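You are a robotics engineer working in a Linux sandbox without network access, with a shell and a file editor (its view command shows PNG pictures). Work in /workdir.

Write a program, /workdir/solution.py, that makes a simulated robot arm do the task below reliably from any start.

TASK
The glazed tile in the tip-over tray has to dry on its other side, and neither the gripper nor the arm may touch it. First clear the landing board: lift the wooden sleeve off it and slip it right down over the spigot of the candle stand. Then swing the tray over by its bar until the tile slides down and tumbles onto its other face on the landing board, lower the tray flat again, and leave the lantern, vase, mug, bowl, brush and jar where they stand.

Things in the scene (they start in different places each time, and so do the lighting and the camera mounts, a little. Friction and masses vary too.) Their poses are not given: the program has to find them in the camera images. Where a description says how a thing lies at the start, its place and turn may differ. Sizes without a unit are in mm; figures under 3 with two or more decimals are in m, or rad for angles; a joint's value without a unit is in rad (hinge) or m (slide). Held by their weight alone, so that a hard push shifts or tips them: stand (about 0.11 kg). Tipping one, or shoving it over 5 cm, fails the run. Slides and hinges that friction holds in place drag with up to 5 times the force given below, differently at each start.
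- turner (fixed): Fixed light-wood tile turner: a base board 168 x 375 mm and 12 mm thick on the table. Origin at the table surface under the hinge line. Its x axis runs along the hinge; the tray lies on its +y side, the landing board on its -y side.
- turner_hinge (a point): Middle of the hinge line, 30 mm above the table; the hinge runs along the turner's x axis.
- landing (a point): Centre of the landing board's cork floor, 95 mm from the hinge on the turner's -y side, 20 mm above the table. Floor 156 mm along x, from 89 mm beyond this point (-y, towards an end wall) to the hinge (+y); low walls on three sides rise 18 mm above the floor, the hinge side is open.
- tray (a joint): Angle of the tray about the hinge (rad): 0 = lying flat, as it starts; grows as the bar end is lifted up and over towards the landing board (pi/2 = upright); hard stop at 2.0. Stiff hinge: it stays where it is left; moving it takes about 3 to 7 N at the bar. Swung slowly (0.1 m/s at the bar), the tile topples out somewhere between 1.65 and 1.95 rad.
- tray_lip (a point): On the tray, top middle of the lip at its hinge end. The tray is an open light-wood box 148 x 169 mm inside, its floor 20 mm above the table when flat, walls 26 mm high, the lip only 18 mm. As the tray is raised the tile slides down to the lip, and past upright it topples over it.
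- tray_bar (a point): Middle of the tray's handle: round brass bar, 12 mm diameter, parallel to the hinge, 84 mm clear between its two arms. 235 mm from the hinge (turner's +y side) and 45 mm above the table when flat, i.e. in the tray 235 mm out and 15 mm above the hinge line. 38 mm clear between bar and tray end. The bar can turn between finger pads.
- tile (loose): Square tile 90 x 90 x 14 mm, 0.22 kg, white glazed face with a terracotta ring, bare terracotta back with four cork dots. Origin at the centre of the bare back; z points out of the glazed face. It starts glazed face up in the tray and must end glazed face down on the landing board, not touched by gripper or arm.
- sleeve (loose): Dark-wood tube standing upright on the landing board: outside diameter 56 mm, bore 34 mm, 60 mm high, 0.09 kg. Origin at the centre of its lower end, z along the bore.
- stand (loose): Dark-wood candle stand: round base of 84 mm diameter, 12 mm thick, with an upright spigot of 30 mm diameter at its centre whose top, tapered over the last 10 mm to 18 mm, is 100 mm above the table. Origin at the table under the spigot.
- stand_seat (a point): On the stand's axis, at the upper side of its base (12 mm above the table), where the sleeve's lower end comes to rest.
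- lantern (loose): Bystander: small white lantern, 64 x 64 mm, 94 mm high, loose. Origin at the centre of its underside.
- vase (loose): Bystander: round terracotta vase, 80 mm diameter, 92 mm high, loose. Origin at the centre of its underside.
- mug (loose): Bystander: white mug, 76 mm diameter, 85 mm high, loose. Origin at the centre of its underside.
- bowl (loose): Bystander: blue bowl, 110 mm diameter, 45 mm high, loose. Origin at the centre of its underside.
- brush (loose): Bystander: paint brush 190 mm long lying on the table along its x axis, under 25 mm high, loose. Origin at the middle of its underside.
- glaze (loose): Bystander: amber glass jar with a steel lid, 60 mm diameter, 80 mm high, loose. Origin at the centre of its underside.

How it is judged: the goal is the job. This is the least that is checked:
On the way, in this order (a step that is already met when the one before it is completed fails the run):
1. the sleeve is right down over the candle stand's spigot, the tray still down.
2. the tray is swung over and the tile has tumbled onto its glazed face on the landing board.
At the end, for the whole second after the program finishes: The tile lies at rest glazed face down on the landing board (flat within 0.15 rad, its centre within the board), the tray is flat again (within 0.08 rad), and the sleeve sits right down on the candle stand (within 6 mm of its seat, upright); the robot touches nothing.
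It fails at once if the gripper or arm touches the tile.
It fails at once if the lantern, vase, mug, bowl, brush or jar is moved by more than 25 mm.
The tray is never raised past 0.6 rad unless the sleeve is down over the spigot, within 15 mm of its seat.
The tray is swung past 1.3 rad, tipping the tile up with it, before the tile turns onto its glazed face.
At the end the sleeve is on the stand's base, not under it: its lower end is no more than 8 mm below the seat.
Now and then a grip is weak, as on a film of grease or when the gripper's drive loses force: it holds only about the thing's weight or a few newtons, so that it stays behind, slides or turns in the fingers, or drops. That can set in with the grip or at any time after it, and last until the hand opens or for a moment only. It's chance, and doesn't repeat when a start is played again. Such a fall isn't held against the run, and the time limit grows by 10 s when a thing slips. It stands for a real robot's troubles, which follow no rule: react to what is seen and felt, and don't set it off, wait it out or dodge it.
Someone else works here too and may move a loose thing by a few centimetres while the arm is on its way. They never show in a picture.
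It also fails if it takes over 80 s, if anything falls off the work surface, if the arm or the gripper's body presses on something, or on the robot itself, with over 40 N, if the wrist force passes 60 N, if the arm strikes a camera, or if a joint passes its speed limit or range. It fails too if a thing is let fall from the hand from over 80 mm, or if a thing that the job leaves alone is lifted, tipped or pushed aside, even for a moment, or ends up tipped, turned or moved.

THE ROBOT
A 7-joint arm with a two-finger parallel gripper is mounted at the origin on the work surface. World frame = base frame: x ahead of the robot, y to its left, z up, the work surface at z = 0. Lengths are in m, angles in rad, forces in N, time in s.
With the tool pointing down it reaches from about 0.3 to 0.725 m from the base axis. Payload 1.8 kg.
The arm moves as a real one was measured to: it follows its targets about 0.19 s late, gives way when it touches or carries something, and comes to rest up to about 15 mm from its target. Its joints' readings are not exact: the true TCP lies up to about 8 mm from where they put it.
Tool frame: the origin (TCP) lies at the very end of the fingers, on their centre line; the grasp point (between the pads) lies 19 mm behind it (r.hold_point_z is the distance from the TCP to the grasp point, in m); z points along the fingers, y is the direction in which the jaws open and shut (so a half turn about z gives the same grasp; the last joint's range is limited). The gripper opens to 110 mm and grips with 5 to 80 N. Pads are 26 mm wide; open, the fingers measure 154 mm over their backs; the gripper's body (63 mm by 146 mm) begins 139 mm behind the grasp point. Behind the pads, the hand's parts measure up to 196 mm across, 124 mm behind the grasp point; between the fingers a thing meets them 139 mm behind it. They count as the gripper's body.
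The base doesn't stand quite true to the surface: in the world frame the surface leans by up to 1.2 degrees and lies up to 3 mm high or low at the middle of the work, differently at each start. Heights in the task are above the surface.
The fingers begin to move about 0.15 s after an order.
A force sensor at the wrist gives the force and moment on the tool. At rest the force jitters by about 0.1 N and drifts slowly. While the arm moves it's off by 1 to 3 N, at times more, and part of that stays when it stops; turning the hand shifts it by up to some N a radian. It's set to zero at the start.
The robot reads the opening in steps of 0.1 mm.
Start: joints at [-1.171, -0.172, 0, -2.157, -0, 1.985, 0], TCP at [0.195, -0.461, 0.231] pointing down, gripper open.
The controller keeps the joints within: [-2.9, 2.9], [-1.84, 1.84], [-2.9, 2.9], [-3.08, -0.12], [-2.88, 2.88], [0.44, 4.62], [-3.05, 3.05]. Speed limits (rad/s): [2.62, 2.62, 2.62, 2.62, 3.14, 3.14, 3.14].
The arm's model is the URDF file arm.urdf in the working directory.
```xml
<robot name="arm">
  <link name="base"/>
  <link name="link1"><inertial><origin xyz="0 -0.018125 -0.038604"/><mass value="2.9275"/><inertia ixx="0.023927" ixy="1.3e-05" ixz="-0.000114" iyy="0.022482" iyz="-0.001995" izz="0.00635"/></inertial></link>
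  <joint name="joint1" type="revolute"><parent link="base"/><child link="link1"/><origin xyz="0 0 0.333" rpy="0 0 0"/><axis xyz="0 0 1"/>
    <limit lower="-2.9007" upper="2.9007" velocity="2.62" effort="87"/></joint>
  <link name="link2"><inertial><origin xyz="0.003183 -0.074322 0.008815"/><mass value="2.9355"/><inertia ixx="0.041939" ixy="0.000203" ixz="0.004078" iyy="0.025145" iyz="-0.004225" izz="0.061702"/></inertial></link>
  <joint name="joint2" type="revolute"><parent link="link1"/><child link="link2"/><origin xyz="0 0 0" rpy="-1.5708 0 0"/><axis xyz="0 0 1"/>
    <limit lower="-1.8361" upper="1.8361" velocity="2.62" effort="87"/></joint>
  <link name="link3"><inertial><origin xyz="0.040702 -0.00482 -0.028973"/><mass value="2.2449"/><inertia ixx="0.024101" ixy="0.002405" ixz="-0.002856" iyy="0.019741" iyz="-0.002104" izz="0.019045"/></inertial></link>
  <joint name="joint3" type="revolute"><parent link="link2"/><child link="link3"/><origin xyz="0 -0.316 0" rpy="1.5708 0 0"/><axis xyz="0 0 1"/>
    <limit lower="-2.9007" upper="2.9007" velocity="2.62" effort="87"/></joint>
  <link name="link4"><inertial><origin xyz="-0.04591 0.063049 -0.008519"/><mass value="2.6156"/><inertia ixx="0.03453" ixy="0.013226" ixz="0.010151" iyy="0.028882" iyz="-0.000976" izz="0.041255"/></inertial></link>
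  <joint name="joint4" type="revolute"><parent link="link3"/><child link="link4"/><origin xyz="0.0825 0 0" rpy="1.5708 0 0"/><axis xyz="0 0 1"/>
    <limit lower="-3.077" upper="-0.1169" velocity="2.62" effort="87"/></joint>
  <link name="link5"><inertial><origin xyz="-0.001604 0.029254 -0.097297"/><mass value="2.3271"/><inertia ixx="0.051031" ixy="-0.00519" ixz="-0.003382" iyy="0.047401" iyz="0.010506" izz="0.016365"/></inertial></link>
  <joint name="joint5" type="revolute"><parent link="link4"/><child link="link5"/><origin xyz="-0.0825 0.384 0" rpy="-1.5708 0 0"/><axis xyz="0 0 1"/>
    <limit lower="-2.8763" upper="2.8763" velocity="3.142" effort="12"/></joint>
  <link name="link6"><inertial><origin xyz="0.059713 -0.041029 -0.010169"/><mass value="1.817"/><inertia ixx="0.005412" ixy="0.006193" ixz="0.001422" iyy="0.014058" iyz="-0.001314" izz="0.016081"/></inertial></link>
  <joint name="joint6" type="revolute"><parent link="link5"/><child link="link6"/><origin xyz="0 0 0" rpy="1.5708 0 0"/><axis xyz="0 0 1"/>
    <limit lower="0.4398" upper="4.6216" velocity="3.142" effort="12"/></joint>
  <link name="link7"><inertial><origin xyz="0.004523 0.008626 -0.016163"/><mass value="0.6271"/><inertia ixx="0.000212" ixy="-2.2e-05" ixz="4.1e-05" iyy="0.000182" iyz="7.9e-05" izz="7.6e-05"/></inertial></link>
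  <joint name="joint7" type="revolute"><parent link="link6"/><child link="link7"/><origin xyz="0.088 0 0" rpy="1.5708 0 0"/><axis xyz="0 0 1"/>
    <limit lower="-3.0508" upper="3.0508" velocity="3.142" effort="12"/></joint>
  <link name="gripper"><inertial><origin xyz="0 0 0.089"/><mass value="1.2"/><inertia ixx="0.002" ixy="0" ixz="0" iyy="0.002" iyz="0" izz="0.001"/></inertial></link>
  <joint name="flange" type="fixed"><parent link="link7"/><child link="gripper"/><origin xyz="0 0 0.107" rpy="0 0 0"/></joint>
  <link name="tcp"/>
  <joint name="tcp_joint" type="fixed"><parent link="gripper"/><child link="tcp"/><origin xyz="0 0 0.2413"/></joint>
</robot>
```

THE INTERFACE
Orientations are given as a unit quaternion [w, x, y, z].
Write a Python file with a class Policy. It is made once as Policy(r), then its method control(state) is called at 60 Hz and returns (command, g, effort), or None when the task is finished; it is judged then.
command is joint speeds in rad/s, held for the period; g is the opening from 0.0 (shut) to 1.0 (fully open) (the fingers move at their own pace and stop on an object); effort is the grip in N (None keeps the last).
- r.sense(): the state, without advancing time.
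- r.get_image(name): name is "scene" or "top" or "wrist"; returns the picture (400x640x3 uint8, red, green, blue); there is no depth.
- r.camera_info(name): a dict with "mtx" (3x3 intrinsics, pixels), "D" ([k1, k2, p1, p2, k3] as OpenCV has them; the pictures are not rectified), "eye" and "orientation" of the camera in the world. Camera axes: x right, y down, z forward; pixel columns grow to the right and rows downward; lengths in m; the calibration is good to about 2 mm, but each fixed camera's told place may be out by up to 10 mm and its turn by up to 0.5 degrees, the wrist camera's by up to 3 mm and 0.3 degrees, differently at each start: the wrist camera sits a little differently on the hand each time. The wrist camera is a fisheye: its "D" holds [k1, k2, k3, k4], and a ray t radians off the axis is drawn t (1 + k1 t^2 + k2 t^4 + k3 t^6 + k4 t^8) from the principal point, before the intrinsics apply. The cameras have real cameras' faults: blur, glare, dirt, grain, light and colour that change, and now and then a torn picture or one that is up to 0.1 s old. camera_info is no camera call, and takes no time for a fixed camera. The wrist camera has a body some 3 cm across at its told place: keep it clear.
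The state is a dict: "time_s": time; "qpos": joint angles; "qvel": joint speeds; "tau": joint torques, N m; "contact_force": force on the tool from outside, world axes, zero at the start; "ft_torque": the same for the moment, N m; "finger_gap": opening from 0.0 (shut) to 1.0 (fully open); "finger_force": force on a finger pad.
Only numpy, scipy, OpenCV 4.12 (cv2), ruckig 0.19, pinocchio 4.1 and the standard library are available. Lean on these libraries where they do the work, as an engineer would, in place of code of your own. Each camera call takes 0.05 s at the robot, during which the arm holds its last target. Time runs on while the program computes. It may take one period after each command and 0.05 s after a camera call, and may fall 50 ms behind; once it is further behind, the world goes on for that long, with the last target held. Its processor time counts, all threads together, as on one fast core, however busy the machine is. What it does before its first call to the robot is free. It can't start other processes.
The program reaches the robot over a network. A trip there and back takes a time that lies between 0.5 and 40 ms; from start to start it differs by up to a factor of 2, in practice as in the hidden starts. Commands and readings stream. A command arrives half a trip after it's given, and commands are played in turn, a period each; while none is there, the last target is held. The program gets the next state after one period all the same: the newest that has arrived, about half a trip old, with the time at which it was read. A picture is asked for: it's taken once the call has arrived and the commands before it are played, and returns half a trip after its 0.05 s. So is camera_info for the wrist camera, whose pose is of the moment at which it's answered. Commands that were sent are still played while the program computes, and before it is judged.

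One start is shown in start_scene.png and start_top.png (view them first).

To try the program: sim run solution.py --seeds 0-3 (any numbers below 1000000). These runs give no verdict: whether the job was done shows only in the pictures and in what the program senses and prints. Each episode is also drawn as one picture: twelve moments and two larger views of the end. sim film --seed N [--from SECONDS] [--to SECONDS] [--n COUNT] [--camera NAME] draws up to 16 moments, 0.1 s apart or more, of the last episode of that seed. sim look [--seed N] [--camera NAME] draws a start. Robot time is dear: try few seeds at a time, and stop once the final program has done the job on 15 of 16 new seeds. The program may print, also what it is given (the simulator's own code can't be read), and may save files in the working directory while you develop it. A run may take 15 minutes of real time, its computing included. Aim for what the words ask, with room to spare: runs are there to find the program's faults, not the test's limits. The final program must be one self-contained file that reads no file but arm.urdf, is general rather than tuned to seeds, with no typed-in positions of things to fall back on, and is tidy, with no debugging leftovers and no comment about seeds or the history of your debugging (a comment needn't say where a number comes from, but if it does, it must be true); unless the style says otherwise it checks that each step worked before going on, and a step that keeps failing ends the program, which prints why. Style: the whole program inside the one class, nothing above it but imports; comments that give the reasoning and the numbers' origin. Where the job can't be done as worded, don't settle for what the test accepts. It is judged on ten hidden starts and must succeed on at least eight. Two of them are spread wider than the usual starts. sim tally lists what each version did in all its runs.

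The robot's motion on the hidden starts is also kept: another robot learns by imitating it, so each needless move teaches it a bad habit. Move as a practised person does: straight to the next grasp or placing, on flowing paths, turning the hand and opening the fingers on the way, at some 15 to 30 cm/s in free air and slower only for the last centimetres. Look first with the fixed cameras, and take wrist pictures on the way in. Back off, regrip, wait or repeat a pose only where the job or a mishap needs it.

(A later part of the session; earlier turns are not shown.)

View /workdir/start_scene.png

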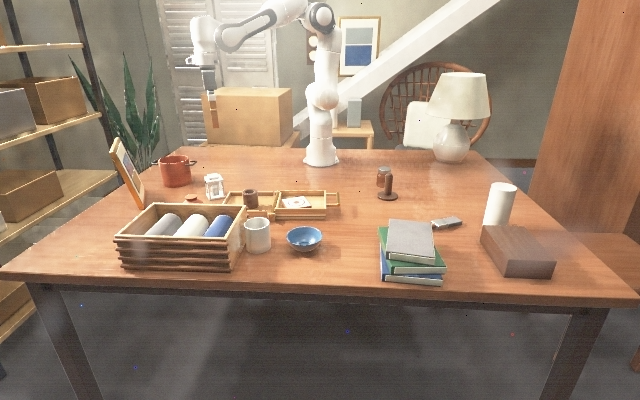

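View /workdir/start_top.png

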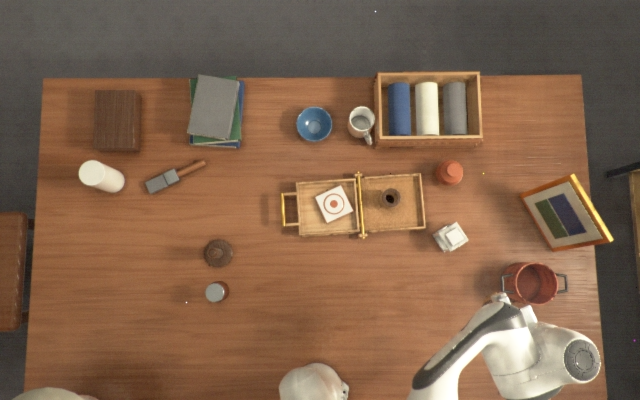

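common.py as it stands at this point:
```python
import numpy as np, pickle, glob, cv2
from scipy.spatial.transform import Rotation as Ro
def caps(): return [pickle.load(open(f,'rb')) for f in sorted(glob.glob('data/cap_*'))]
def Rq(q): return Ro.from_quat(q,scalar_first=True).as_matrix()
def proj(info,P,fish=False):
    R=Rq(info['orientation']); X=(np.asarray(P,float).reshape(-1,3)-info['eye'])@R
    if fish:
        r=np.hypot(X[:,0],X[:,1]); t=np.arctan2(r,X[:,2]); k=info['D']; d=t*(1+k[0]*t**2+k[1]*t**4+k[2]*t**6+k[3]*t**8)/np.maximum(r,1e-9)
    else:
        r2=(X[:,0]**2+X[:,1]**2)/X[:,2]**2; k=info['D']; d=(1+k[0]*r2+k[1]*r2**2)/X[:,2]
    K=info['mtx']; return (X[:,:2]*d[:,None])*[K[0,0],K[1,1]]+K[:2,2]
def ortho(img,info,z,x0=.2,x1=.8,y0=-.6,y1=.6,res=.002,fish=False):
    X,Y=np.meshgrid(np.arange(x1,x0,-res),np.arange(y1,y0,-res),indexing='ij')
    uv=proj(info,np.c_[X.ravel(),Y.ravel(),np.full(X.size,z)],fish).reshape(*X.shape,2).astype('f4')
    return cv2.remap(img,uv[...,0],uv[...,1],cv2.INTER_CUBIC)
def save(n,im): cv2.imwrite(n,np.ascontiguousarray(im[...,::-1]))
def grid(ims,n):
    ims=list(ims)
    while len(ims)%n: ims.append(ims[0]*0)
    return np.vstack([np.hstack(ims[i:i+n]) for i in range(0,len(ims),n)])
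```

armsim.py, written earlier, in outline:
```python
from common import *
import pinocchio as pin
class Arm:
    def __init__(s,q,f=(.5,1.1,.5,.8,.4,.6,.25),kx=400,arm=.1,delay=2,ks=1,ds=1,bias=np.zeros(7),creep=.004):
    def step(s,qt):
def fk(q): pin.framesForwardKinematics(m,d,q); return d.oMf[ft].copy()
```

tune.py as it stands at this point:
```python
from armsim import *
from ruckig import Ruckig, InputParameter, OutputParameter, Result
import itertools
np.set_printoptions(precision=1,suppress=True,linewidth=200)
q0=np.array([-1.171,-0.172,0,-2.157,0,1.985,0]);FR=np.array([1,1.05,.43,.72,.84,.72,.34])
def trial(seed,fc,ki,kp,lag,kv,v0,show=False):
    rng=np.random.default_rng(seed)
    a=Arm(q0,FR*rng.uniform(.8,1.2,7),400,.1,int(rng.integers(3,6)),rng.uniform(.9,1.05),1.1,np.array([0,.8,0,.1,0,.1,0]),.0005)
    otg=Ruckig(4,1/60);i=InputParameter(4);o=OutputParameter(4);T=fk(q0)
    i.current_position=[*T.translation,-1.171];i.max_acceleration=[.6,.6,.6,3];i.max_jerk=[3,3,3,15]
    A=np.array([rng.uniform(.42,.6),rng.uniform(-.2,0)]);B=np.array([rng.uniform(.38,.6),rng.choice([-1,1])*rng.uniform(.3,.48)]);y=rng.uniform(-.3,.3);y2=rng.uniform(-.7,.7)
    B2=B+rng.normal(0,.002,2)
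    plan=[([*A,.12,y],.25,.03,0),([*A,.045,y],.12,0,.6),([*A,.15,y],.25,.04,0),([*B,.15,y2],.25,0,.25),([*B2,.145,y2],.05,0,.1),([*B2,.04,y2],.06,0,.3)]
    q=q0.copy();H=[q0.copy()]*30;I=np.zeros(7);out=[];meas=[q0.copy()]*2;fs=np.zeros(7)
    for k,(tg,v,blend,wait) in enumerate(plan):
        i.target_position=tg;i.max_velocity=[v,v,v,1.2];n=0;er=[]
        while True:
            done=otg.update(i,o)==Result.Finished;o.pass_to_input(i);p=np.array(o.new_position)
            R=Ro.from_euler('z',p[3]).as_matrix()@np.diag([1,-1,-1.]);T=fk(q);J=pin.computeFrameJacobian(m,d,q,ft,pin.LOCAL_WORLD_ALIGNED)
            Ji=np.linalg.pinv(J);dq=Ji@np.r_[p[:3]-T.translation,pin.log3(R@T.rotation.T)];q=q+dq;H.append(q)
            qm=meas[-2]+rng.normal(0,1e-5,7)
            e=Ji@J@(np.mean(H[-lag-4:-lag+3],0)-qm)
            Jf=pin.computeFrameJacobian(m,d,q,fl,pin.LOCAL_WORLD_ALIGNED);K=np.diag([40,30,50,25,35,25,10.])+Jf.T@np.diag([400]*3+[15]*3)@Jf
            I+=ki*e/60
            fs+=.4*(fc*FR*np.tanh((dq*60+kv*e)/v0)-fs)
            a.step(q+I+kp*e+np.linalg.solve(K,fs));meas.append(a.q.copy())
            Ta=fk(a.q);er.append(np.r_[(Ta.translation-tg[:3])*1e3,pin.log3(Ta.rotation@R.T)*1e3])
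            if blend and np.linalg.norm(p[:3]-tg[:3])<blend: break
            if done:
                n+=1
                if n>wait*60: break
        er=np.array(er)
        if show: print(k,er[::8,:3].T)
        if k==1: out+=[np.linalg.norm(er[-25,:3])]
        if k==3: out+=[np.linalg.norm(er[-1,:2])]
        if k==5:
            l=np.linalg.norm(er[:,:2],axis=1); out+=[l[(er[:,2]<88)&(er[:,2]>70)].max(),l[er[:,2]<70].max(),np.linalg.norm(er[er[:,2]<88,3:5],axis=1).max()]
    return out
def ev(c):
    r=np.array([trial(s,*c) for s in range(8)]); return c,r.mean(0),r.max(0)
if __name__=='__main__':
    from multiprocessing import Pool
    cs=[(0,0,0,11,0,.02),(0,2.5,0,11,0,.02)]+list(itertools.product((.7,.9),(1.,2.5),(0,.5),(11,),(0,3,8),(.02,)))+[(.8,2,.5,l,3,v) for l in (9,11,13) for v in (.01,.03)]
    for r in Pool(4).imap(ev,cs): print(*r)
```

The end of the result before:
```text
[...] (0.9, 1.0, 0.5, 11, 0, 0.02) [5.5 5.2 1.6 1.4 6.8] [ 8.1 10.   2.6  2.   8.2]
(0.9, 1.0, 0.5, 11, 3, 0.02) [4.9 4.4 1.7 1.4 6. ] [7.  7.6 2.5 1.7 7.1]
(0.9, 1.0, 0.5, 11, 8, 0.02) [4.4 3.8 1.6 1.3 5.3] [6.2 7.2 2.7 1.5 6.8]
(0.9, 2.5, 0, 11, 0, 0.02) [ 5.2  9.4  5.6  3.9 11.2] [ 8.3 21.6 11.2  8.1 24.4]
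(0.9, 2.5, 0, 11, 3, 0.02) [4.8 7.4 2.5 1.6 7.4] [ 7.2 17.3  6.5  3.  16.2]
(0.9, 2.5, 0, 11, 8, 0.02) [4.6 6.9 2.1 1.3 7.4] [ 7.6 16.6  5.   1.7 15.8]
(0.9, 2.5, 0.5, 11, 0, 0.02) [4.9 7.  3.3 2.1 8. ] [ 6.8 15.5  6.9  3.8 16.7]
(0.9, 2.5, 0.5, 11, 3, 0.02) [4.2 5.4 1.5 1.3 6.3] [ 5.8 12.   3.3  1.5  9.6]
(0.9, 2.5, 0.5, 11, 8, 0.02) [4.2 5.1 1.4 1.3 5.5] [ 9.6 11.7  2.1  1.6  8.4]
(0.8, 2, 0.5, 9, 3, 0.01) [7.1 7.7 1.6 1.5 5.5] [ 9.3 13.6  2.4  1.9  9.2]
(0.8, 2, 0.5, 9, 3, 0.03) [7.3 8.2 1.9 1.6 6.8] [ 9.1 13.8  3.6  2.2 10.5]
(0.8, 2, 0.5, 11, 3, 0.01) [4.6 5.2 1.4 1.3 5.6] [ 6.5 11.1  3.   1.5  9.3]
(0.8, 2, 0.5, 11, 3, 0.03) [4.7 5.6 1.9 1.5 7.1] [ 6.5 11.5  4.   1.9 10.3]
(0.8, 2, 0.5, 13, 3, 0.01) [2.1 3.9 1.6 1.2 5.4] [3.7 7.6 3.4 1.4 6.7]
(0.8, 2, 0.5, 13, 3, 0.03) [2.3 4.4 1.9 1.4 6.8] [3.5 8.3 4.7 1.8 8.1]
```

```bash
cd /workdir; python - <<'E'
s=open('tune.py').read()
s=s.replace("def trial(seed,fc,ki,kp,lag,kv,v0,show=False):","def trial(seed,ff,fc,ki,kp,lag,kv,v0,show=False):")
s=s.replace("fs=np.zeros(7)\n","fs=np.zeros(7);qx=q0.copy();vx=np.zeros(7);vp=vx.copy()\n")
s=s.replace("q=q+dq;H.append(q)","q=q+dq")
s=s.replace("            e=Ji@J@(np.mean(H[-lag-4:-lag+3],0)-qm)\n","")
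s=s.replace("            I+=ki*e/60","""            D=1.1*(np.diag([4,6,5,5,3,2,1.])+Jf.T@np.diag([37]*3+[2]*3)@Jf);M=pin.crba(m,d,q);M=np.triu(M)+np.triu(M,1).T+.1*np.eye(7)
            u=q+ff*np.linalg.solve(K,D@dq*60+M@(dq*60-vp)*60);vp=dq*60
            vx=np.linalg.solve(M+D/60,M@vx+K@(u-qx)/60);qx=qx+vx/60;H.append(qx)
            e=Ji@J@(H[-lag]-qm)
            I+=ki*e/60""")
s=s.replace("dq*60+kv*e","vx+kv*e").replace("a.step(q+I","a.step(u+I")
s=s[:s.index("    cs=")]+"""    cs=list(itertools.product((0,.5,1),(.85,),(1.,2.),(.3,.7),(6,),(4,10),(.015,)))
    for r in Pool(4).imap(ev,cs): print(*r)
"""
open('tune.py','w').write(s)
E
OMP_NUM_THREADS=1 python tune.py
```

```text
(0, 0.85, 1.0, 0.3, 6, 4, 0.015) [6.3 5.3 1.3 1.2 3.6] [ 9.2 10.   2.7  1.9  6.7]
(0, 0.85, 1.0, 0.3, 6, 10, 0.015) [6.1 5.1 1.2 1.1 3.4] [8.8 9.8 2.1 1.6 6.7]
(0, 0.85, 1.0, 0.7, 6, 4, 0.015) [5.7 4.1 1.2 1.1 3.6] [8.1 8.1 1.9 1.8 6.9]
(0, 0.85, 1.0, 0.7, 6, 10, 0.015) [5.6 3.9 1.2 1.1 3.5] [7.8 7.9 2.  1.8 7. ]
(0, 0.85, 2.0, 0.3, 6, 4, 0.015) [5.9 5.8 1.4 0.9 3.7] [ 8.2 10.3  3.1  1.3  7.6]
(0, 0.85, 2.0, 0.3, 6, 10, 0.015) [5.7 5.5 1.3 1.  3.7] [7.6 9.8 3.  1.3 8.6]
(0, 0.85, 2.0, 0.7, 6, 4, 0.015) [5.5 4.5 1.4 1.1 3.8] [7.8 7.9 2.3 1.7 9.1]
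(0, 0.85, 2.0, 0.7, 6, 10, 0.015) [5.4 4.3 1.3 1.1 3.8] [7.4 7.8 1.8 1.6 8.2]
(0.5, 0.85, 1.0, 0.3, 6, 4, 0.015) [4.6 4.3 1.2 1.  2.5] [7.4 8.4 2.3 1.8 3.6]
(0.5, 0.85, 1.0, 0.3, 6, 10, 0.015) [4.2 4.1 1.2 1.  2.3] [6.7 8.2 2.  1.7 3.9]
(0.5, 0.85, 1.0, 0.7, 6, 4, 0.015) [3.9 3.2 1.1 1.  2.4] [6.2 6.4 2.1 2.  3.8]
(0.5, 0.85, 1.0, 0.7, 6, 10, 0.015) [3.5 2.9 1.1 1.  2.3] [5.6 6.1 2.3 2.1 4.4]
(0.5, 0.85, 2.0, 0.3, 6, 4, 0.015) [4.  4.6 1.2 0.6 2.3] [6.  7.9 2.5 0.9 5. ]
(0.5, 0.85, 2.0, 0.3, 6, 10, 0.015) [3.6 4.3 1.  0.6 2.4] [5.5 7.9 2.3 0.7 5.5]
(0.5, 0.85, 2.0, 0.7, 6, 4, 0.015) [3.6 3.5 1.1 0.7 2.4] [5.6 6.  1.9 1.1 5.8]
(0.5, 0.85, 2.0, 0.7, 6, 10, 0.015) [3.2 3.1 0.9 0.7 2.5] [4.9 5.7 1.3 1.  5.2]
(1, 0.85, 1.0, 0.3, 6, 4, 0.015) [3.9 3.6 1.2 1.  2.4] [6.7 7.5 2.3 1.9 3.6]
(1, 0.85, 1.0, 0.3, 6, 10, 0.015) [3.5 3.4 1.2 1.  2.2] [5.9 7.3 2.1 2.1 3.1]
(1, 0.85, 1.0, 0.7, 6, 4, 0.015) [3.1 2.2 1.2 1.  2.4] [5.2 4.6 2.8 2.5 3.4]
(1, 0.85, 1.0, 0.7, 6, 10, 0.015) [2.8 2.  1.2 1.  2.5] [4.7 4.2 2.9 2.8 3.9]
(1, 0.85, 2.0, 0.3, 6, 4, 0.015) [3.1 3.6 1.1 0.7 2.4] [4.9 6.  2.5 0.9 5.7]
(1, 0.85, 2.0, 0.3, 6, 10, 0.015) [2.8 3.5 1.  0.6 2.5] [4.4 6.  2.1 1.  6.1]
(1, 0.85, 2.0, 0.7, 6, 4, 0.015) [2.6 2.2 1.  0.7 2.4] [4.4 3.3 1.8 1.8 4.5]
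(1, 0.85, 2.0, 0.7, 6, 10, 0.015) [2.4 2.1 1.  0.8 2.5] [3.9 3.2 1.9 1.8 3.9]
```

```bash
cd /workdir; cat > vis.py <<'E'
    # ------------------------------------------------------------------ vision

    def view(self, image, info, fisheye, hand=None, gap=0.0):
        """A picture made ready for edge matching. Log brightness makes an edge as strong in shade as in light."""
        log = cv2.GaussianBlur(cv2.LUT(image, self.log_table), (0, 0), 0.8)
        grey = cv2.GaussianBlur(cv2.transform(log, np.array([[0.5, 0.5, 0.0]])), (0, 0), 1.0 if fisheye else 0.3)
        camera = hand * self.mount if fisheye else self.pose_of(info)
        view = SimpleNamespace(image=image, log=log, camera=camera, hand=hand, info=info, fisheye=fisheye,
                               slope=cv2.merge([cv2.Sobel(grey, -1, 1, 0, scale=1 / 8), cv2.Sobel(grey, -1, 0, 1, scale=1 / 8)]),
                               clear=np.ones(image.shape[:2], np.uint8))
        view.clear[[0, -1]] = view.clear[:, [0, -1]] = 0
        if fisheye:
            # The hand hides part of the picture: its body everything below row 280, each finger a wedge.
            view.clear[280:] = 0
            for side in (-1, 1):
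                self.hide(view, hand, [(x, side * (gap / 2 + y), z) for x in (-0.015, 0.015) for y, z in
                                       ((-0.002, 0.002), (0.005, 0.002), (-0.002, -0.12), (0.034, -0.12))])
        return view

    def hide(self, view, pose, points):
        """Leave the hull of a body's points out of all later matching in this picture."""
        cv2.fillConvexPoly(view.clear, cv2.convexHull(self.project(view, self.place(pose, points)).astype(np.int32)), 0)

    @staticmethod
    def pose_of(info):
        return pin.SE3(Rotation.from_quat(info["orientation"], scalar_first=True).as_matrix(), np.array(info["eye"]))

    @staticmethod
    def place(pose, points):
        return np.asarray(points) @ pose.rotation.T + pose.translation

    @staticmethod
    def project(view, points):
        """World points to pixels. OpenCV's own projection also builds Jacobians, too slow for the searches."""
        local = (points - view.camera.translation) @ view.camera.rotation
        x, y, z = local[..., 0], local[..., 1], local[..., 2]
        k, mtx = view.info["D"], view.info["mtx"]
        if view.fisheye:
            radius = np.sqrt(x * x + y * y) + 1e-9
            angle = np.arctan2(radius, z)
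            scale = angle * np.polyval([*k[3::-1], 1], angle * angle) / radius
        else:
            scale = np.polyval([k[4], k[1], k[0], 1], (x * x + y * y) / (z * z)) / z
        return np.stack([x * scale * mtx[0, 0] + mtx[0, 2], y * scale * mtx[1, 1] + mtx[1, 2]], -1)

    @staticmethod
    def sample(image, pixels, mode=cv2.INTER_LINEAR):
        return cv2.remap(image, pixels.astype(np.float32), None, mode, borderMode=cv2.BORDER_REPLICATE)

    # An outline is an array of rows [point (3), direction along the edge (3), direction across it (3), sign],
    # in the thing's frame, for an eye at the given place in that frame. The sign is +1 where the picture
    # should get brighter across the edge, -1 where darker, and 0 where that depends on the light.

    @staticmethod
    def ring(radius, z, count):
        angle = np.linspace(0, 2 * np.pi, count, endpoint=False)
        c, s, zero = np.cos(angle), np.sin(angle), np.zeros(count)
        return np.column_stack([radius * c, radius * s, zero + z, -s, c, zero, c, s, zero, zero + 1])

    @staticmethod
    def flanks(radius, heights, eye):
        """The two lines where the line of sight grazes an upright cylinder."""
        reach = np.hypot(*eye[:2])
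        if reach < 1.5 * radius:
            return np.zeros((0, 10))
        angles = np.arctan2(eye[1], eye[0]) + np.arccos(radius / reach) * np.array([-1, 1])
        return np.array([(radius * c, radius * s, z, 0, 0, 1, c, s, 0, 1)
                         for c, s in zip(np.cos(angles), np.sin(angles)) for z in heights])

    @staticmethod
    def faces(rows, eye):
        return np.sum((eye - rows[:, :3]) * rows[:, 6:9], 1) > 0

    @staticmethod
    def off_axis(rows, eye, z):
        """How far from the axis each point's line of sight crosses the height z."""
        share = (z - rows[:, 2:3]) / (eye[2] - rows[:, 2:3])
        return np.linalg.norm(rows[:, :2] + share * (eye[:2] - rows[:, :2]), axis=1)

    def sleeve_outline(self, eye):
        """The sleeve about its centre: both ends' rims, as far as they can be seen, and its flanks."""
        half = self.SLEEVE_H / 2
        rows = [self.flanks(self.SLEEVE_R, np.linspace(-0.8, 0.8, 5) * half, eye)]
        for z in (-half, half):
            rim, bore = self.ring(self.SLEEVE_R, z, 40), self.ring(self.BORE_R, z, 24)
            near = self.faces(rim, eye)
            if eye[2] / z > 1:
                rim[near, 9] = bore[:, 9] = 0
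                rows += [rim, bore]
            else:
                bore[:, 9] = -1
                rows += [rim[near], bore[(abs(eye[2]) > half) & (self.off_axis(bore, eye, -z) < self.BORE_R - 0.002)]]
        return np.vstack(rows)

    def stand_outline(self, eye):
        """The stand: its base against the table, the spigot's flanks and the spigot's tip."""
        foot, seat = self.ring(self.BASE_R, 0.0, 64), self.ring(self.BASE_R, self.SEAT_Z, 64)
        base = np.where(self.faces(foot, eye)[:, None], foot, seat)
        covered = np.min([self.off_axis(base, eye, z) for z in np.linspace(0.02, self.SPIGOT_Z, 6)], 0) < self.SPIGOT_R + 0.002
        shoulder, tip = self.ring(self.SPIGOT_R, self.SPIGOT_Z - 0.01, 16), self.ring(0.009, self.SPIGOT_Z, 10)
        shoulder[:, 9] = tip[:, 9] = 0
        return np.vstack([base[~covered], self.flanks(self.SPIGOT_R, np.linspace(0.025, 0.085, 7), eye), shoulder, tip])

    def strips(self, parts, eye):
        """Both edges of the light wall tops and brass rods; a rod's edges lie square to the line of sight."""
        rows = []
        for start, end, width, rod in parts:
            start, end = np.array(start) / 1000, np.array(end) / 1000
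            length = np.linalg.norm(end - start)
            points = np.linspace(start, end, int(length / 0.016) + 3)[1:-1]
            along = np.tile((end - start) / length, (len(points), 1))
            across = np.cross(along, eye - points if rod else (0, 0, 1))
            across /= np.linalg.norm(across, axis=1, keepdims=True)
            rows += [np.column_stack([points + side * width / 2000 * across, along, side * across, -np.ones(len(points))])
                     for side in (-1, 1)]
        return np.vstack(rows)

    def turner_outline(self, eye):
        return self.strips(self.BOARD_PARTS + self.TRAY_PARTS, eye)

    def edges(self, view, outline, pose):
        """An outline's points with their pixels, their normals in the picture and their signs."""
        rows = outline(pose.actInv(view.camera.translation))
        points = rows[:, :3]
        pixels, ahead, beside = self.project(view, self.place(pose, [points, points + 1e-4 * rows[:, 3:6], points + 1e-4 * rows[:, 6:9]]))
        normals = (ahead - pixels)[:, ::-1] * (1, -1)
        normals *= (np.sign(np.sum(normals * (beside - pixels), 1)) / (np.linalg.norm(normals, axis=1) + 1e-12))[:, None]
        return points, pixels, normals, rows[:, 9]

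    def match(self, view, outline, pose, shifts):
        """How well an outline fits at each of many shifts from a pose, from 0 (chance) to about 1."""
        points, _, normals, signs = self.edges(view, outline, pose)
        pixels = self.project(view, self.place(pose, points) + shifts[:, None])
        slope, clear = self.sample(view.slope, pixels), self.sample(view.clear, pixels, cv2.INTER_NEAREST)
        across = slope[..., 0] * normals[:, 0] + slope[..., 1] * normals[:, 1]
        along = np.abs(slope[..., 0] * normals[:, 1] - slope[..., 1] * normals[:, 0])
        # Saturating, so that many faint edges that run the right way outvote a few strong ones.
        votes = (np.where(signs == 0, np.abs(across), signs * across) - along) / (np.abs(across) + along + 0.015)
        return np.sum(votes * clear, 1) / (np.sum(clear, 1) + 0.15 * len(points))

    @staticmethod
    def grid(reach, step, axes):
        """Shifts within a circle, in the plane of two axes."""
        line = np.arange(-int(reach / step), int(reach / step) + 1) * step
        flat = np.stack(np.meshgrid(line, line), -1).reshape(-1, 2)
        return flat[np.linalg.norm(flat, axis=1) <= reach] @ np.transpose(axes)

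    def search(self, view, outline, pose, shifts):
        scores = self.match(view, outline, pose, shifts)
        return pin.SE3(pose.rotation, pose.translation + shifts[np.argmax(scores)]), scores.max()

    def fit(self, view, outline, pose, doubt, windows=(4, 2.5, 1.5)):
        """Pull an outline onto the nearest edges. The doubt is how far the pose may be out along and about
        its own axes; the windows, in pixels, shrink as the fit closes in. Returns the pose and the share of
        the outline that lies on an edge."""
        doubt, state = np.array(doubt), np.zeros(6)

        def moved(x):
            return pose * pin.SE3(pin.exp3(x[3:] * doubt[3:]), x[:3] * doubt[:3])

        for window in windows:
            points, pixels, normals, signs = self.edges(view, outline, moved(state))
            clear = self.sample(view.clear, pixels[None], cv2.INTER_NEAREST)[0] > 0
            if clear.sum() < 15:
                return pose, 0.0
            points, pixels, normals, signs = points[clear], pixels[clear], normals[clear], signs[clear]
            steps = np.arange(-2 * window - 0.5, 2 * window + 0.6, 0.25)
            profile = self.sample(view.log, pixels[:, None] + steps[:, None] * normals[:, None])
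            change, steps = profile[:, 4:] - profile[:, :-4], steps[2:-2]
            strength = np.linalg.norm(change, axis=2) * np.where(change[..., :2].sum(2) * signs[:, None] < 0, 0.4, 1)
            peaks = strength * (strength >= ndimage.maximum_filter1d(strength, 5, axis=1))
            best = np.argmax(np.minimum(peaks, 0.25) * np.exp(-0.5 * (steps / window) ** 2), 1)
            weights = np.clip(peaks[np.arange(len(best)), best] / 0.12, 0, 1)
            found = pixels + steps[best, None] * normals

            def misses(x):
                return np.sum((self.project(view, self.place(moved(x), points)) - found) * normals, 1)

            def cost(x):
                # Cauchy-shaped for the edges, of which some belong to other things; quadratic for the doubt.
                miss = misses(x) / (0.35 * window)
                return np.r_[weights * np.sign(miss) * np.sqrt(np.log1p(miss * miss)), x]

            state = least_squares(cost, state, method="lm", diff_step=None, max_nfev=28, x_scale=1.0).x
        return moved(state), np.mean((np.abs(misses(state)) < 0.9) & (weights > 0.35))
E
cat > head.py <<'E'
from types import SimpleNamespace
import cv2, numpy as np, pinocchio as pin
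from scipy import ndimage
from scipy.optimize import least_squares
from scipy.spatial.transform import Rotation
class Policy:
    SLEEVE_R,BORE_R,SLEEVE_H=.028,.017,.06
    BASE_R,SEAT_Z,SPIGOT_R,SPIGOT_Z=.042,.012,.015,.1
    BOARD_PARTS=[((-81,-20,38),(-81,-187,38),6,False),((81,-20,38),(81,-187,38),6,False),((-81,-187,38),(81,-187,38),6,False),((-85,0,30),(85,0,30),8,True)]
    TRAY_PARTS=[((-77,13,46),(-77,188,46),6,False),((77,13,46),(77,188,46),6,False),((-77,188,46),(77,188,46),6,False),((-42,235,45),(42,235,45),12,True),((-46,191,49),(-46,229,49),8,False),((46,191,49),(46,229,49),8,False)]
    log_table=np.log(np.arange(256)+12).astype(np.float32)
E
cat > p6.py <<'E'
from common import *
exec(open('head.py').read()+open('vis.py').read())
from armsim import fk
import time
np.set_printoptions(precision=1,suppress=True,linewidth=200)
E=[pickle.load(open(f,'rb')) for f in sorted(glob.glob('data/ex_*'))]
P=Policy();ims=[];big=[]
def draw(v,o,pose,half=55,z=4):
    pts,px,n,s=P.edges(v,o,pose); c=px.mean(0).astype(int)-half
    im=cv2.warpAffine(v.image,np.array([[z,0,-z*c[0]],[0,z,-z*c[1]]],float),(2*half*z,2*half*z),flags=cv2.INTER_CUBIC)
    for p in px:
        if v.clear[int(np.clip(p[1],0,399)),int(np.clip(p[0],0,639))]: cv2.circle(im,tuple(np.round((p-c)*z).astype(int)),1,(0,255,255),-1)
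    return im
def show(T): return np.r_[T.translation*1e3,np.degrees(pin.log3(T.rotation))]
for log,pics,(best,sl,sd) in E:
    print()
    tur=pin.SE3(pin.exp3(np.array([0,0,best[1]])),np.array([best[2],best[3],0]))
    sleeve=pin.SE3(np.eye(3),np.r_[sl,.05]);stand=pin.SE3(np.eye(3),np.r_[sd,0])
    for k,(tag,n,im,info,t,t1,st) in enumerate(pics[1:]):
        hand=fk(st['qpos']);P.mount=hand.inverse()*P.pose_of(info); t0=time.time()
        v=P.view(im,info,True,hand,st['finger_gap']*.11)
        if tag in('sl','bar'):
            T,s=P.search(v,P.turner_outline,tur,P.grid(.03,.003,tur.rotation[:,:2])); t1=time.time()
            tur,q=P.fit(v,P.turner_outline,T,[.01,.01,.01,.015,.015,.03]); print(tag,'turner',show(tur),'%.2f %.2f'%(s,q),'ms %.0f %.0f'%((t1-t0)*1e3,(time.time()-t1)*1e3))
            if k in(1,8): big.append(draw(v,P.turner_outline,tur,160,3)[150:-150])
        if tag=='sl':
            p=tur.actInv(sleeve.translation);p[2]=.05
            T,s=P.search(v,P.sleeve_outline,tur*pin.SE3(np.eye(3),p),P.grid(.045,.003,tur.rotation[:,:2]))
            sleeve,q=P.fit(v,P.sleeve_outline,T,[.005,.005,.003,1e-3,1e-3,1e-3]); print('   sleeve',show(tur.inverse()*sleeve),'%.2f %.2f'%(s,q))
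            if k==1: ims.append(draw(v,P.sleeve_outline,sleeve))
        if tag in('grip','held','sd'):
            T,s=P.search(v,P.sleeve_outline,hand*pin.SE3(np.eye(3),np.array([0,0,-.005])),P.grid(.02,.002,hand.rotation[:,[0,2]]))
            T,q=P.fit(v,P.sleeve_outline,T,[.005,.003,.005,.01,.1,1e-3]); print('   held',show(hand.inverse()*T),'%.2f %.2f'%(s,q))
            if k==4: ims.append(draw(v,P.sleeve_outline,T))
            if q>.5:P.hide(v,T,np.vstack([P.ring(.031,z,16)[:,:3] for z in(-.03,.03)]))
        if tag in('sd','held'):
            T,s=P.search(v,P.stand_outline,pin.SE3(tur.rotation,stand.translation),P.grid(.05,.003,tur.rotation[:,:2]))
            stand,q=P.fit(v,P.stand_outline,T,[.005,.005,.005,.005,.005,1e-3]); print('   stand',show(stand),'%.2f %.2f'%(s,q))
            if k!=5: ims.append(draw(v,P.stand_outline,stand))
save('a.png',grid(ims,4));save('b.png',grid(big,2))
E
OMP_NUM_THREADS=1 python p6.py
```

View /workdir/a.png

View /workdir/b.png

```text

sl turner [ 598.7 -106.    -0.2   -0.6   -0.3   -3.9] 0.23 0.72 ms 45 96
   sleeve [ -13.5 -115.9   47.6   -0.     0.     0. ] 0.22 0.75
sl turner [ 601.2 -104.3    1.1   -1.     0.4   -2.7] 0.32 0.89 ms 24 59
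   sleeve [ -18.9 -116.7   47.2    0.     0.    -0. ] 0.15 0.84
sl turner [ 601.2 -103.1    1.6   -0.9    0.3   -2.7] 0.52 0.85 ms 19 71
   sleeve [ -19.  -117.1   47.2   -0.     0.     0. ] 0.06 0.86
   held [-2.3  0.9  7.1  0.2 -1.   0. ] 0.13 0.49
   held [20.7 -0.7 -6.9 -0.2 -0.4 -0. ] 0.26 0.83
   stand [ 536.1 -367.1   -1.1   -0.6    0.1   -2.7] 0.29 0.75
   held [16.9 -2.4  3.4  0.1 -0.2  0. ] 0.10 0.63
   stand [ 533.3 -359.9    0.2   -0.7   -0.1   -2.7] 0.26 0.67
   held [16.6 -2.2  3.4 -0.  -0.6  0. ] 0.11 0.62
   stand [ 534.4 -364.9    2.8   -0.9    0.2   -2.7] 0.30 0.60
bar turner [ 616.1 -105.     4.5   -0.4    0.1   -2.8] 0.30 0.89 ms 14 62
bar turner [ 615.9 -103.6    4.6   -0.4   -0.7   -2.8] 0.36 0.74 ms 15 64

sl turner [ 489.  -110.6   -2.3    0.3   -0.4  -14.8] 0.33 0.80 ms 29 63
   sleeve [ 12.6 -69.8  45.9  -0.    0.   -0. ] 0.27 0.78
sl turner [ 488.8 -108.9   -2.1    0.3   -0.4  -14.7] 0.49 0.80 ms 21 76
   sleeve [ 12.9 -70.4  47.4  -0.    0.    0. ] 0.22 0.79
sl turner [ 488.7 -107.5   -1.7    0.1   -0.4  -14.6] 0.44 0.68 ms 22 73
   sleeve [ 12.8 -70.9  47.2  -0.    0.    0. ] 0.16 0.77
   held [ 2.1  0.8 -2.5 -0.3  1.1  0. ] 0.21 0.74
   held [ 1.9  0.5 -2.5  0.   0.5  0. ] 0.42 0.78
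   stand [ 594.8 -366.9   -6.     0.1   -0.5  -14.6] 0.49 0.88
   held [ 2.2  0.7 -4.  -0.3  0.5  0. ] 0.34 0.84
   stand [ 604.1 -377.1   -1.6    0.2   -0.4  -14.6] 0.36 0.73
   held [ 1.9  0.7 -2.9 -0.6  0.5  0. ] 0.33 0.78
   stand [ 604.8 -374.8   -3.     0.2   -0.3  -14.6] 0.32 0.44
bar turner [ 499.5 -111.6    0.3    0.7   -0.7  -14.8] 0.45 0.82 ms 22 62
bar turner [ 499.5 -109.8    0.9    0.8   -1.   -14.8] 0.42 0.77 ms 16 106

sl turner [472.2 -46.8  -2.6  -0.5  -0.3   5.1] 0.20 0.86 ms 22 69
   sleeve [-17.8 -96.1  46.9  -0.   -0.   -0. ] 0.20 0.76
sl turner [472.5 -45.4  -1.7  -0.4  -1.4   5.1] 0.64 0.88 ms 23 63
   sleeve [-17.3 -96.6  46.3  -0.    0.   -0. ] 0.22 0.84
sl turner [472.2 -44.   -1.7  -0.4  -1.8   5.2] 0.60 0.88 ms 23 55
   sleeve [-16.7 -97.6  47.6   0.    0.    0. ] 0.15 0.82
   held [ 6.8  0.1 -3.2 -0.5  1.7  0. ] 0.18 0.80
   held [18.6  0.2  0.4 -0.7 -3.5 -0. ] 0.04 0.55
   stand [ 479.1 -390.1   -5.5   -0.1   -1.9    5.2] 0.43 0.80
   held [-18.   0. -11.   0.  -0.   0.] 0.04 0.00
   stand [ 467.9 -385.7   -4.2   -0.3   -1.8    5.2] 0.19 0.62
   held [16.   1.1  1.2  0.6 -0.5  0. ] 0.15 0.42
   stand [ 469.  -387.6   -3.1   -0.1   -2.     5.2] 0.25 0.62
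bar turner [485.7 -43.4  -0.3   0.5  -1.6   5. ] 0.36 0.84 ms 13 51
bar turner [485.3 -42.8  -0.1   0.4  -2.    5.1] 0.41 0.84 ms 13 74
```

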